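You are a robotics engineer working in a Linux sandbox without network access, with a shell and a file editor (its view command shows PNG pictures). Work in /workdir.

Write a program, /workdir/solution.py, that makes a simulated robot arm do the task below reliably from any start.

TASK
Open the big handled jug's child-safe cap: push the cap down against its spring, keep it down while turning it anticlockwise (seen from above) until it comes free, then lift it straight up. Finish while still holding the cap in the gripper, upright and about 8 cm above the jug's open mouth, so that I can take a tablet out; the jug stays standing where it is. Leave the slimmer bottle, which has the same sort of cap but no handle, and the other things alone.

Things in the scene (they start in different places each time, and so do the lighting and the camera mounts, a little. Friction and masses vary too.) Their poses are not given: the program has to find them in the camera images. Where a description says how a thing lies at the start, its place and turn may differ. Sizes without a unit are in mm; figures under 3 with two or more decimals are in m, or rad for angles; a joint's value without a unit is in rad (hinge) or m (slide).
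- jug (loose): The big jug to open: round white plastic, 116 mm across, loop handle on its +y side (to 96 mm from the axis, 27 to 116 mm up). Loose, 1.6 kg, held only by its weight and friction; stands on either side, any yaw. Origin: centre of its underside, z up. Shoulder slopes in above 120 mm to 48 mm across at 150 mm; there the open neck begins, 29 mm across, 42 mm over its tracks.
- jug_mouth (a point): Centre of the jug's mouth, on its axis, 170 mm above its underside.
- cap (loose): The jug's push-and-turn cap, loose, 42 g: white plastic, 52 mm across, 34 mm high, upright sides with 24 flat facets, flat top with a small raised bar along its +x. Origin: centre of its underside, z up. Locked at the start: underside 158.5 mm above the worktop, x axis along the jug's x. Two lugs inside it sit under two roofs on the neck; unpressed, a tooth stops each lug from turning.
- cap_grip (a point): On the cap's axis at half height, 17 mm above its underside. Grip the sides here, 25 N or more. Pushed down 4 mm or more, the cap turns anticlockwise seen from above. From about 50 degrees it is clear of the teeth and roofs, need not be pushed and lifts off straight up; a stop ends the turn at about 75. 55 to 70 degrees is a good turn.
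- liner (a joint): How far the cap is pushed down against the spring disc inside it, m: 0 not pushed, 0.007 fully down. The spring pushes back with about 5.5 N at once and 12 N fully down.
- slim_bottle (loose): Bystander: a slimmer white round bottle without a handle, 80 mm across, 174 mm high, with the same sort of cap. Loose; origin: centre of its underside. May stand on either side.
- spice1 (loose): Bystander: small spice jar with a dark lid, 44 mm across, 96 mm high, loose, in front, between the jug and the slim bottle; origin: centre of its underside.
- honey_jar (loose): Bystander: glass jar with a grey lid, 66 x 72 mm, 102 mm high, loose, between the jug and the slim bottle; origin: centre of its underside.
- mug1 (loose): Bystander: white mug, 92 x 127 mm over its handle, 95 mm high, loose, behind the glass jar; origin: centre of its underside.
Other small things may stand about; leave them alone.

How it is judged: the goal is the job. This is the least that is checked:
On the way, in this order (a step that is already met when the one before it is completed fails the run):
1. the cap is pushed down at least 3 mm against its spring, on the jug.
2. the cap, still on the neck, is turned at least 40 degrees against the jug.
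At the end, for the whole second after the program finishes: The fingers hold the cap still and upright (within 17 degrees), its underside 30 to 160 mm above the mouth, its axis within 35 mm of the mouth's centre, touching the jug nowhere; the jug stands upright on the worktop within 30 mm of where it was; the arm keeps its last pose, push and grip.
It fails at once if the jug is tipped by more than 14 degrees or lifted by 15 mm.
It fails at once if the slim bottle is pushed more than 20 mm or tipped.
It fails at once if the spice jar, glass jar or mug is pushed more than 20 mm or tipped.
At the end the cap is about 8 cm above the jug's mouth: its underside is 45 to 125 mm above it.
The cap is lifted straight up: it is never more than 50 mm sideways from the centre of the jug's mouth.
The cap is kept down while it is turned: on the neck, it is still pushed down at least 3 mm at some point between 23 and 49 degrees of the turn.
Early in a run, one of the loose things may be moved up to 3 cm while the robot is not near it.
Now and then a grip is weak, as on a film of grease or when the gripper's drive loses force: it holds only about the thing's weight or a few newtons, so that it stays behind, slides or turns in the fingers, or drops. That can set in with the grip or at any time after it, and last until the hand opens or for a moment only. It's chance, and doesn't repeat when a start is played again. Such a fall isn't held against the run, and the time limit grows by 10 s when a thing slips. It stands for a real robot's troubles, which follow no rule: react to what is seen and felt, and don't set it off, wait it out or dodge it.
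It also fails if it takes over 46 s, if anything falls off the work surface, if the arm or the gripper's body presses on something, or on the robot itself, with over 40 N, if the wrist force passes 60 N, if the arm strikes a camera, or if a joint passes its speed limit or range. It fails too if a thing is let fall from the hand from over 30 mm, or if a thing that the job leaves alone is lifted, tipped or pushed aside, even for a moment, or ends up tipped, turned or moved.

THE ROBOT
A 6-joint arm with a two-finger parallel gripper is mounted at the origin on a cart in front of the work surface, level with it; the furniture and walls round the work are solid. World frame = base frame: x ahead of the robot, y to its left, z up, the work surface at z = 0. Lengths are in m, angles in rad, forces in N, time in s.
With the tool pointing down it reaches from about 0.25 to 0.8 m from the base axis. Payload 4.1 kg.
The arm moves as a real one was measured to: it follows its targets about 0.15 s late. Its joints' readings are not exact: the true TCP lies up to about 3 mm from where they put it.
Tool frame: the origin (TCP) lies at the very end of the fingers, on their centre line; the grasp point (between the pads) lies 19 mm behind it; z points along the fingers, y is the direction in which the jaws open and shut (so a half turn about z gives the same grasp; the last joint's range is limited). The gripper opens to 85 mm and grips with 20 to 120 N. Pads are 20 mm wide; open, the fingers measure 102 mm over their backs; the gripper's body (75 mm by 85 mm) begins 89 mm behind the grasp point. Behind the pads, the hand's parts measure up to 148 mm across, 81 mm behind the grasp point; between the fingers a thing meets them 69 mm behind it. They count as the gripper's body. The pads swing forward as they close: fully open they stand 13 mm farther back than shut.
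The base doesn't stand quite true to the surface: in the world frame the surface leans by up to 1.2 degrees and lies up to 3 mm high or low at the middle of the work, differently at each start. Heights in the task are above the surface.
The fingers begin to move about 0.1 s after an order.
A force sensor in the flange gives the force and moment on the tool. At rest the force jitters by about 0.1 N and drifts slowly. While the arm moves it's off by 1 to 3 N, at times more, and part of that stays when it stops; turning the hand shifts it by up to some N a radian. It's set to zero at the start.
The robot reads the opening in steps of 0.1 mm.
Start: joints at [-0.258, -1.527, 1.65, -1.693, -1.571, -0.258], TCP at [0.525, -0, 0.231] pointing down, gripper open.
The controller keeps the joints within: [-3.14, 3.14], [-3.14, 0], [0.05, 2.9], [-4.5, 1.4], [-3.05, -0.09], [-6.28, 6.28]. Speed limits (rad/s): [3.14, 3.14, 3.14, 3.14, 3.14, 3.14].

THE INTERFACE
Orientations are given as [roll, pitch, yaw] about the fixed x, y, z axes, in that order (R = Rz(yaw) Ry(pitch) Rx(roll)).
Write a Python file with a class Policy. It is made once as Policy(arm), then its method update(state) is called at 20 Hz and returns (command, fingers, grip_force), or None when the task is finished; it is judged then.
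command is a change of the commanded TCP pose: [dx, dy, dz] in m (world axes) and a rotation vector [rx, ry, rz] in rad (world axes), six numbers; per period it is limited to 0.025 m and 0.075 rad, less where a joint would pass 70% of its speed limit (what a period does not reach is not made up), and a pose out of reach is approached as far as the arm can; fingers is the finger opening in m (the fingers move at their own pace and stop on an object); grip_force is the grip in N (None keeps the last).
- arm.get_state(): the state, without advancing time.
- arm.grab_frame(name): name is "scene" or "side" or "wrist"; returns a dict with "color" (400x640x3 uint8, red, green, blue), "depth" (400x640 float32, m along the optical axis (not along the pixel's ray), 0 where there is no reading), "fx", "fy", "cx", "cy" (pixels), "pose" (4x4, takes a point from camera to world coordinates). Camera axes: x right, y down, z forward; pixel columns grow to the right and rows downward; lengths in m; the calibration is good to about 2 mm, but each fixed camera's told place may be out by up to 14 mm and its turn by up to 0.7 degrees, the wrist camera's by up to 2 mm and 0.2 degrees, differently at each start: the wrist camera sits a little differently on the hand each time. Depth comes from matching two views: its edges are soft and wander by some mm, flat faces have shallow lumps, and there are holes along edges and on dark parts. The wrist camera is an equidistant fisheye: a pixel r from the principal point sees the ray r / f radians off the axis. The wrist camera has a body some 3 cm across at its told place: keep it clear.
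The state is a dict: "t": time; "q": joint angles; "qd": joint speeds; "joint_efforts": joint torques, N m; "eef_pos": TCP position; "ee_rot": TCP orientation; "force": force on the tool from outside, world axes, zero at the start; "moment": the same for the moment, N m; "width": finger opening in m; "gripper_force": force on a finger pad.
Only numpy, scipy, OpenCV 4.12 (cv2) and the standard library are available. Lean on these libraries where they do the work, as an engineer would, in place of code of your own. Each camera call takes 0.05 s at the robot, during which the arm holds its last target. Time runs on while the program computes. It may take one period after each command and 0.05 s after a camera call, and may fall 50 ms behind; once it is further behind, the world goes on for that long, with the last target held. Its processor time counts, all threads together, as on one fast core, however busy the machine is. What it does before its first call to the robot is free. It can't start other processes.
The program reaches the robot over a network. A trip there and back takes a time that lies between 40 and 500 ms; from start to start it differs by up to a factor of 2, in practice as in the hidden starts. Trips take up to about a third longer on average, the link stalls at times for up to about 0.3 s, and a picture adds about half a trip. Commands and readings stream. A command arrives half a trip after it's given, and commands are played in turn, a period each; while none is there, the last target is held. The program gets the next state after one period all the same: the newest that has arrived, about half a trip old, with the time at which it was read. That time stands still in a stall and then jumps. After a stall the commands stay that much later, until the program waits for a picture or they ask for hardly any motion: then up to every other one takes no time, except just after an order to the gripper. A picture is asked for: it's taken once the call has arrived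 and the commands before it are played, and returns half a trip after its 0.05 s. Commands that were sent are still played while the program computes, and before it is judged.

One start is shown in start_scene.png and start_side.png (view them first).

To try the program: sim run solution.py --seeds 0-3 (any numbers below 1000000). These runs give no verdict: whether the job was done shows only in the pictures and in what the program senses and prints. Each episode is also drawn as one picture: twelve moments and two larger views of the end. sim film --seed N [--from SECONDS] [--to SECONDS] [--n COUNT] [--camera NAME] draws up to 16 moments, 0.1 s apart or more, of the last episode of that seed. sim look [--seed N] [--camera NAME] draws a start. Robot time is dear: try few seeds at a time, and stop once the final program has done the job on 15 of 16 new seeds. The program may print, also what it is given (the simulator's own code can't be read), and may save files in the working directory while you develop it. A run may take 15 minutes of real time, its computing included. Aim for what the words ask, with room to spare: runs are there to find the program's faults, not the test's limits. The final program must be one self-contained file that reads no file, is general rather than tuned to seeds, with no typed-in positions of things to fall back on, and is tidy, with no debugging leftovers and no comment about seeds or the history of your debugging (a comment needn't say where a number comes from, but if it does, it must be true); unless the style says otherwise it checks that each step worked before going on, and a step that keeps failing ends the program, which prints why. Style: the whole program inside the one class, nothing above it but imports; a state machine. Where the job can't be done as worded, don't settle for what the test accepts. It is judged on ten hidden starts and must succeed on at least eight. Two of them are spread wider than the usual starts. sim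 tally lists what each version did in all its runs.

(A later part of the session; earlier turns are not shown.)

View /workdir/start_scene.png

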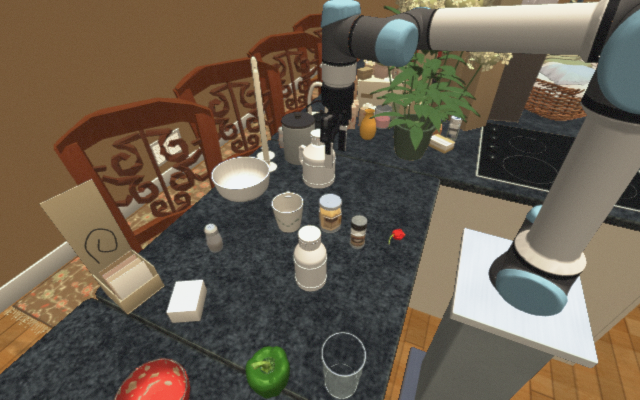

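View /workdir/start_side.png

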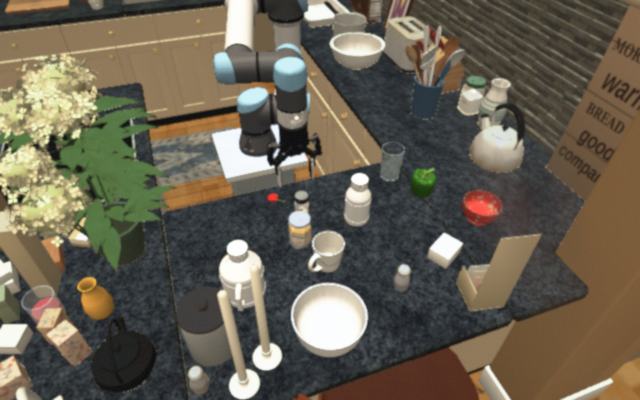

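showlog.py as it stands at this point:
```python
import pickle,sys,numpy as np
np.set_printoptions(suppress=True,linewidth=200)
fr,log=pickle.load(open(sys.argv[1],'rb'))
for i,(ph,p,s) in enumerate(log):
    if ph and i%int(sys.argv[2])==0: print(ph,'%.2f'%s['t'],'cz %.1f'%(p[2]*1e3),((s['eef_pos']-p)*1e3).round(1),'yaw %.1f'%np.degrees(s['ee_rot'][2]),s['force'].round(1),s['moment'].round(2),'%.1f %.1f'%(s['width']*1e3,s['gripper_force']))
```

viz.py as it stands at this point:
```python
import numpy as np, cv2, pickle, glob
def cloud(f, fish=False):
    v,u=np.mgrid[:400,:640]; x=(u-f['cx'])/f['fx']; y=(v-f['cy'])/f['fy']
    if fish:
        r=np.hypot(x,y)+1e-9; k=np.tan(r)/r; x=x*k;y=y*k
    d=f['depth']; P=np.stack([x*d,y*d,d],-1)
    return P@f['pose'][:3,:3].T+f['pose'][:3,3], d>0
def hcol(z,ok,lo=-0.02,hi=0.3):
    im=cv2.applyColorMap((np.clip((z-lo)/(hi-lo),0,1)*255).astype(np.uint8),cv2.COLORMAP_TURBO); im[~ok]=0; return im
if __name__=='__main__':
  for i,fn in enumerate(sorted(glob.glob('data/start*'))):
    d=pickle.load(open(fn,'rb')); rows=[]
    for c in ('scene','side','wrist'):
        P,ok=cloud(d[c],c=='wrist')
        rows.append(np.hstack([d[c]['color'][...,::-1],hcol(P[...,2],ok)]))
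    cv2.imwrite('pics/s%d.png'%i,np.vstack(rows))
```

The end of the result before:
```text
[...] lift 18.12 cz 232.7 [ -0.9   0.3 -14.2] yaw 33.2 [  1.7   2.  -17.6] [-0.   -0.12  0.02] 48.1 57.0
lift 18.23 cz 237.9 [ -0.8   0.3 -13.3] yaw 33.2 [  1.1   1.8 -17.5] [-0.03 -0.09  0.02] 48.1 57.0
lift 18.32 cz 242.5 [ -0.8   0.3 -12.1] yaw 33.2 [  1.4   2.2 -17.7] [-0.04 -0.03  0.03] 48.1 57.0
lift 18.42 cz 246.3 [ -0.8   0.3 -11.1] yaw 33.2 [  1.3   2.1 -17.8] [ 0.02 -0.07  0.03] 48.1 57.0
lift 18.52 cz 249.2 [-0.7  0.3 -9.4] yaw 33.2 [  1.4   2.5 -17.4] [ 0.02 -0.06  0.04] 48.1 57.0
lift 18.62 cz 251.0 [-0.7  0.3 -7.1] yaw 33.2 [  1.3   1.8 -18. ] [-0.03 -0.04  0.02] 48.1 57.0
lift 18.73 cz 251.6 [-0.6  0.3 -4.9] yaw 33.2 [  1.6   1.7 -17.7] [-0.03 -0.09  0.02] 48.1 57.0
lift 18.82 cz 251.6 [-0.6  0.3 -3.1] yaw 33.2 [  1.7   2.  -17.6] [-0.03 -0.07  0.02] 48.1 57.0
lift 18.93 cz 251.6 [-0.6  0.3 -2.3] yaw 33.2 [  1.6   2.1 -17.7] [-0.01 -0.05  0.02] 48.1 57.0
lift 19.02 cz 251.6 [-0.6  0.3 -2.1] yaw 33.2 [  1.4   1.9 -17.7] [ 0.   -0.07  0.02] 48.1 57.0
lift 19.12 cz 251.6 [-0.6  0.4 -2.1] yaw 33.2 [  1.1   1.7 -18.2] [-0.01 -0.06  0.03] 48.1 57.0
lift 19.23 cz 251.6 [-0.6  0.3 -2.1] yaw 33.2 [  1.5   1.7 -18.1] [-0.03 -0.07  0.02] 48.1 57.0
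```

```bash
cd /workdir; python3 showlog.py data/ex_257116.pkl 3 | grep -v desc
cat > crops.py <<'E'
from viz import *
import sys
rows=[]
for fn in sorted(glob.glob('data/ex_*')):
    fr,log=pickle.load(open(fn,'rb'))
    a=[];b=[]
    for k in ('over','hover','down','turned','end'):
        f=fr[k];P,ok=cloud(f,True); r0=40 if k=='over' else 170
        sl=np.s_[r0:r0+170,231:401]
        zc=np.median(P[...,2][(110 if k=='over' else 240 if k=='hover' else 262)-5:,311:321][:10])
        a.append(cv2.resize(f['color'][sl][...,::-1],None,fx=2,fy=2,interpolation=cv2.INTER_CUBIC)); b.append(cv2.resize(hcol(P[...,2],ok,zc-.005,zc+.005)[sl],None,fx=2,fy=2,interpolation=0))
    rows+=[np.hstack(a),np.hstack(b)]
cv2.imwrite('pics/c.png',np.vstack(rows))
E
python3 crops.py
```

View /workdir/pics/c.png

View /workdir/pics/film_6_2.png

```text
close 5.70 cz 160.1 [-0.  0.  0.] yaw -28.6 [-0.6 -0.9  0.8] [-0.01 -0.   -0.  ] 85.0 0.0
close 5.85 cz 160.1 [ 0. -0.  0.] yaw -28.6 [-0.7 -1.1  0.4] [-0.02 -0.01 -0.01] 74.1 0.0
close 5.99 cz 160.1 [-0. -0. -0.] yaw -28.6 [-0.7 -0.8  0.8] [-0.02  0.   -0.  ] 60.0 0.0
close 6.15 cz 160.1 [ 0. -0.  0.] yaw -28.6 [-0.7 -0.6  0.7] [-0.02  0.01 -0.  ] 60.0 0.0
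close 6.30 cz 160.1 [-0.  0.  0.] yaw -28.6 [-0.5 -0.8  0.4] [-0.02  0.   -0.  ] 60.0 0.0
close 6.45 cz 160.1 [-0.  0. -0.] yaw -28.6 [-0.7 -0.9  0.8] [-0.01  0.02  0.  ] 60.0 0.0
close 6.60 cz 160.1 [0.3 0.3 0.4] yaw -28.6 [-0.7  1.1  4.9] [ 0.69 -0.11 -0.01] 49.1 53.8
close 6.75 cz 160.1 [0.3 0.3 0.5] yaw -28.6 [-0.3  1.4  4.8] [ 0.68 -0.16 -0.01] 49.1 53.8
close 6.90 cz 160.1 [0.3 0.3 0.5] yaw -28.6 [-0.3  1.4  4.8] [ 0.66 -0.16 -0.01] 49.1 53.8
close 7.05 cz 160.1 [0.3 0.3 0.5] yaw -28.6 [-0.3  1.   4.8] [ 0.67 -0.15 -0.01] 49.1 53.8
close 7.20 cz 160.1 [0.3 0.3 0.5] yaw -28.6 [-0.2  1.1  4.9] [ 0.67 -0.16 -0.01] 49.1 53.8
close 7.35 cz 160.1 [0.3 0.3 0.5] yaw -28.6 [-0.2  1.4  4.9] [ 0.66 -0.15 -0.02] 49.1 53.8
push 7.66 cz 159.1 [0.3 0.3 1.5] yaw -28.6 [-0.1  1.5  4.9] [ 0.67 -0.16 -0.01] 49.1 53.8
push 7.81 cz 159.1 [0.3 0.3 1.1] yaw -28.6 [-1.   1.3  6.6] [ 0.66  0.04 -0.  ] 49.1 54.0
push 7.96 cz 159.1 [0.3 0.3 0.7] yaw -28.6 [-0.9  1.2  7.1] [ 0.64  0.08 -0.  ] 49.1 54.0
push 8.10 cz 158.6 [0.3 0.3 1.2] yaw -28.6 [-1.   1.1  7.4] [ 0.64  0.08 -0.01] 49.1 54.0
push 8.26 cz 158.1 [0.3 0.3 1.5] yaw -28.6 [-1.3  1.3  7.1] [0.64 0.15 0.  ] 49.1 54.0
push 8.41 cz 158.1 [0.3 0.3 0.9] yaw -28.6 [-0.9  1.2  7.9] [0.65 0.16 0.01] 49.1 54.1
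push 8.56 cz 158.1 [0.3 0.2 0.8] yaw -28.6 [-1.1  1.1  7.7] [0.65 0.19 0.  ] 49.1 54.1
push 8.71 cz 157.1 [0.3 0.3 1.7] yaw -28.6 [-1.3  1.1  7.6] [0.64 0.23 0.01] 49.1 54.1
push 8.86 cz 157.1 [0.4 0.3 1. ] yaw -28.6 [-1.3  1.1  8.3] [0.64 0.24 0.01] 49.1 54.1
push 9.01 cz 157.1 [0.4 0.3 0.8] yaw -28.6 [-1.4  1.2  8.5] [0.63 0.28 0.02] 49.1 54.1
push 9.16 cz 156.1 [0.4 0.2 1.8] yaw -28.6 [-1.1  1.   8.2] [0.63 0.3  0.02] 49.1 54.2
push 9.31 cz 156.1 [0.4 0.3 1.3] yaw -28.6 [-1.2  1.1  8.7] [0.61 0.28 0.03] 49.1 54.2
push 9.46 cz 156.1 [0.4 0.2 0.9] yaw -28.6 [-1.6  1.3  9.6] [0.6  0.34 0.04] 49.1 54.2
push 9.61 cz 155.6 [0.4 0.3 1.4] yaw -28.6 [-1.8  1.3  9.4] [0.6  0.35 0.03] 49.1 54.2
push 9.76 cz 155.1 [0.4 0.2 1.7] yaw -28.6 [-2.2  0.9  9.6] [0.61 0.42 0.01] 49.1 54.2
push 9.91 cz 155.1 [0.4 0.2 1. ] yaw -28.6 [-2.2  0.8  9.9] [0.61 0.43 0.01] 49.1 54.2
push 10.06 cz 155.1 [0.4 0.2 0.9] yaw -28.6 [-2.2  0.9 10. ] [0.61 0.46 0.03] 49.1 54.2
push 10.21 cz 154.1 [0.4 0.2 1.9] yaw -28.6 [-2.6  1.   9.9] [0.61 0.5  0.02] 49.1 54.3
push 10.36 cz 154.1 [0.4 0.2 1.2] yaw -28.6 [-2.2  0.9 10.5] [0.62 0.52 0.03] 49.1 54.3
push 10.51 cz 154.1 [0.4 0.3 1. ] yaw -28.6 [-2.5  1.  10.8] [0.62 0.57 0.03] 49.1 54.3
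push 10.66 cz 153.1 [0.4 0.3 2. ] yaw -28.6 [-2.5  1.2 10.6] [0.61 0.58 0.03] 49.1 54.3
push 10.81 cz 153.1 [0.4 0.3 1.5] yaw -28.6 [-2.8  1.2 11.2] [0.62 0.62 0.02] 49.1 54.4
push 10.96 cz 153.1 [0.4 0.3 1.1] yaw -28.6 [-2.8  0.6 11.4] [0.62 0.67 0.03] 49.1 54.4
push 11.11 cz 152.6 [0.4 0.3 1.6] yaw -28.6 [-3.   0.9 11.7] [0.62 0.69 0.02] 49.1 54.4
push 11.26 cz 152.1 [0.4 0.2 1.9] yaw -28.6 [-3.2  0.8 11.9] [0.62 0.76 0.04] 49.1 54.5
push 11.41 cz 152.1 [0.5 0.3 1.6] yaw -28.6 [-5.9  0.8 17.8] [0.6  1.49 0.03] 49.1 55.0
push 11.56 cz 152.1 [0.5 0.2 1.5] yaw -28.6 [-5.8  0.7 18. ] [0.58 1.48 0.03] 49.1 55.0
push 11.71 cz 151.1 [0.5 0.2 2.5] yaw -28.6 [-6.2  0.6 19.1] [0.6  1.61 0.03] 49.1 55.1
push 11.86 cz 151.1 [0.7 0.2 2.4] yaw -28.6 [-9.   0.4 26.8] [0.54 2.45 0.03] 49.1 55.8
push 12.01 cz 151.1 [0.7 0.2 2.4] yaw -28.6 [-9.7  0.4 28. ] [0.52 2.64 0.04] 49.1 55.9
back 12.16 cz 152.6 [0.7 0.2 0.8] yaw -28.6 [-9.8  0.4 27.9] [0.54 2.67 0.04] 49.1 55.9
back 12.31 cz 152.6 [0.5 0.2 1.1] yaw -28.6 [-5.   0.5 16.5] [0.54 1.34 0.03] 49.1 54.9
back 12.46 cz 152.6 [0.5 0.2 1.1] yaw -28.6 [-2.5  0.6 13. ] [0.57 0.71 0.02] 49.1 54.6
turn 12.76 cz 152.6 [0.5 0.2 1.1] yaw -28.6 [-2.6  0.5 12.7] [0.57 0.59 0.03] 49.1 54.5
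turn 12.92 cz 152.6 [0.5 0.2 1.2] yaw -28.6 [-2.6  0.7 12.6] [ 0.56  0.6  -0.01] 49.1 54.5
turn 13.07 cz 152.6 [0.6 0.1 1.2] yaw -27.6 [-1.2  0.  11.5] [ 0.3   0.28 -0.04] 49.1 54.5
turn 13.22 cz 152.6 [0.6 0.  1.1] yaw -25.0 [-1.  -0.9 11.4] [ 0.05  0.1  -0.04] 49.1 54.5
turn 13.37 cz 152.6 [ 0.7 -0.1  1.2] yaw -21.0 [-0.5 -1.  11.5] [-0.05  0.05 -0.04] 49.1 54.5
turn 13.52 cz 152.6 [ 0.7 -0.1  1.2] yaw -15.9 [-0.5 -1.  11.7] [-0.08  0.02 -0.04] 49.1 54.5
turn 13.67 cz 152.6 [ 0.7 -0.1  1.2] yaw -9.8 [ 0.  -1.2 11.7] [-0.09  0.01 -0.04] 49.1 54.5
turn 13.82 cz 152.6 [ 0.7 -0.1  1.2] yaw -3.2 [ 0.  -1.2 11.8] [-0.1   0.   -0.03] 49.1 54.5
turn 13.97 cz 152.6 [ 0.7 -0.1  1.2] yaw 3.7 [-0.2 -0.2 12. ] [-0.09 -0.   -0.05] 49.1 54.5
turn 14.12 cz 152.6 [ 0.7 -0.1  1.2] yaw 10.5 [ 0.5 -0.2 11.5] [-0.08 -0.01 -0.04] 49.1 54.5
turn 14.27 cz 152.6 [ 0.7 -0.1  1.2] yaw 17.0 [-0.2  0.3 11.4] [-0.08 -0.02 -0.04] 49.1 54.5
turn 14.42 cz 152.6 [ 0.7 -0.1  1.2] yaw 22.7 [ 0.8 -0.  11.4] [-0.07 -0.02 -0.04] 49.1 54.5
turn 14.57 cz 152.6 [ 0.7 -0.1  1.2] yaw 27.5 [ 0.1  0.6 12. ] [-0.08 -0.03 -0.03] 49.1 54.5
turn 14.72 cz 152.6 [ 0.7 -0.1  1.2] yaw 30.9 [ 0.8  0.3 11.3] [-0.07 -0.03 -0.04] 49.1 54.5
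turn 14.87 cz 152.6 [ 0.7 -0.1  1.2] yaw 32.7 [ 0.4  0.2 11.7] [-0.08 -0.04 -0.03] 49.1 54.5
turn 15.02 cz 152.6 [ 0.7 -0.1  1.2] yaw 33.1 [ 0.1  0.4 11.6] [-0.07 -0.04 -0.04] 49.1 54.5
turn 15.17 cz 152.6 [ 0.7 -0.1  1.2] yaw 33.2 [ 0.1  0.7 11.7] [-0.08 -0.04 -0.03] 49.1 54.5
ease 15.47 cz 153.8 [ 0.7 -0.1  0. ] yaw 33.2 [-0.1  0.5 11.8] [-0.07 -0.04 -0.03] 49.1 54.5
ease 15.62 cz 155.5 [ 0.7 -0.1 -1.1] yaw 33.2 [ 0.1  0.4 11.2] [-0.08 -0.05 -0.03] 49.1 54.4
ease 15.78 cz 157.2 [ 0.7 -0.1 -1.4] yaw 33.2 [0.9 0.4 9.3] [-0.09 -0.18 -0.03] 49.1 54.3
ease 15.93 cz 159.0 [ 0.6 -0.1 -1.6] yaw 33.2 [1.4 0.4 8.4] [-0.11 -0.34 -0.01] 49.1 54.2
ease 16.07 cz 160.7 [ 0.6 -0.1 -1.7] yaw 33.2 [1.9 0.4 6.8] [-0.15 -0.55 -0.03] 49.1 54.0
ease 16.23 cz 162.4 [ 0.5 -0.1 -1.8] yaw 33.2 [ 1.7 -0.   5.4] [-0.13 -0.43 -0.  ] 49.1 53.9
ease 16.38 cz 164.1 [-0.   0.  -2.5] yaw 33.2 [ 0.6  0.6 -1.2] [-0.02  0.01  0.01] 49.1 53.4
ease 16.52 cz 164.1 [-0.  -0.  -0.9] yaw 33.2 [ 0.5  0.5 -0.7] [-0.01  0.01  0.01] 49.1 53.4
ease 16.68 cz 164.1 [ 0.  -0.  -0.1] yaw 33.2 [ 0.   0.7 -0.7] [-0.01  0.01  0.01] 49.1 53.4
ease 16.79 cz 164.1 [-0.  -0.  -0.1] yaw 33.2 [ 0.4  0.7 -0.9] [-0.02  0.01  0.01] 49.1 53.4
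lift 16.98 cz 164.8 [-0.   0.  -0.7] yaw 33.2 [ 0.3  0.7 -0.8] [-0.01  0.02  0.02] 49.1 53.4
lift 17.12 cz 167.9 [-0.   0.  -3.8] yaw 33.2 [ 0.3  0.7 -1.3] [-0.01  0.01  0.  ] 49.1 53.4
lift 17.27 cz 173.2 [-0.   0.1 -8.2] yaw 33.2 [ 0.2  0.8 -1. ] [-0.01  0.01  0.01] 49.1 53.4
lift 17.43 cz 180.3 [ -0.    0.1 -12.2] yaw 33.2 [ 0.   0.9 -1.4] [-0.01  0.01  0.01] 49.1 53.4
lift 17.57 cz 188.8 [  0.    0.1 -15.4] yaw 33.2 [ 0.5  1.  -1. ] [-0.01  0.02  0.01] 49.1 53.4
lift 17.73 cz 198.1 [  0.    0.1 -17.7] yaw 33.2 [-0.1  0.5 -1.1] [-0.02  0.    0.02] 49.1 53.4
lift 17.88 cz 207.9 [  0.1   0.2 -19.1] yaw 33.2 [ 0.1  1.  -1. ] [-0.01  0.01  0.  ] 49.1 53.4
lift 18.02 cz 217.6 [  0.1   0.2 -19.7] yaw 33.2 [-0.   0.1 -0.4] [-0.01  0.01  0.01] 49.1 53.4
lift 18.18 cz 227.0 [  0.1   0.2 -19.3] yaw 33.2 [ 0.9  0.4 -0.7] [-0.01  0.01  0.01] 49.1 53.4
lift 18.32 cz 235.4 [  0.1   0.2 -18. ] yaw 33.2 [ 0.5  0.9 -0.4] [-0.01  0.01  0.01] 49.1 53.4
lift 18.48 cz 242.5 [  0.1   0.1 -15.9] yaw 33.2 [ 0.4  1.2 -1.1] [-0.02  0.02 -0.  ] 49.1 53.4
lift 18.62 cz 247.9 [  0.1   0.1 -12.8] yaw 33.2 [ 0.3  0.5 -0.7] [-0.01  0.01 -0.  ] 49.1 53.4
lift 18.77 cz 251.0 [ 0.1  0.1 -8.8] yaw 33.2 [ 0.4  1.7 -0.9] [-0.01  0.01  0.01] 49.1 53.4
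lift 18.93 cz 251.6 [ 0.   0.  -4.2] yaw 33.2 [ 0.2  1.  -1.1] [-0.02  0.01  0.02] 49.1 53.4
lift 18.97 cz 251.6 [ 0.   0.  -3.1] yaw 33.2 [ 0.2  1.4 -0.9] [-0.01  0.02  0.01] 49.1 53.4
lift 19.23 cz 251.6 [ 0.  -0.  -0.2] yaw 33.2 [ 0.1  1.  -0.8] [-0.02  0.01  0.  ] 49.1 53.4
lift 19.38 cz 251.6 [-0.  -0.  -0.1] yaw 33.2 [ 0.2  1.  -1.1] [-0.01  0.01 -0.  ] 49.1 53.4
```

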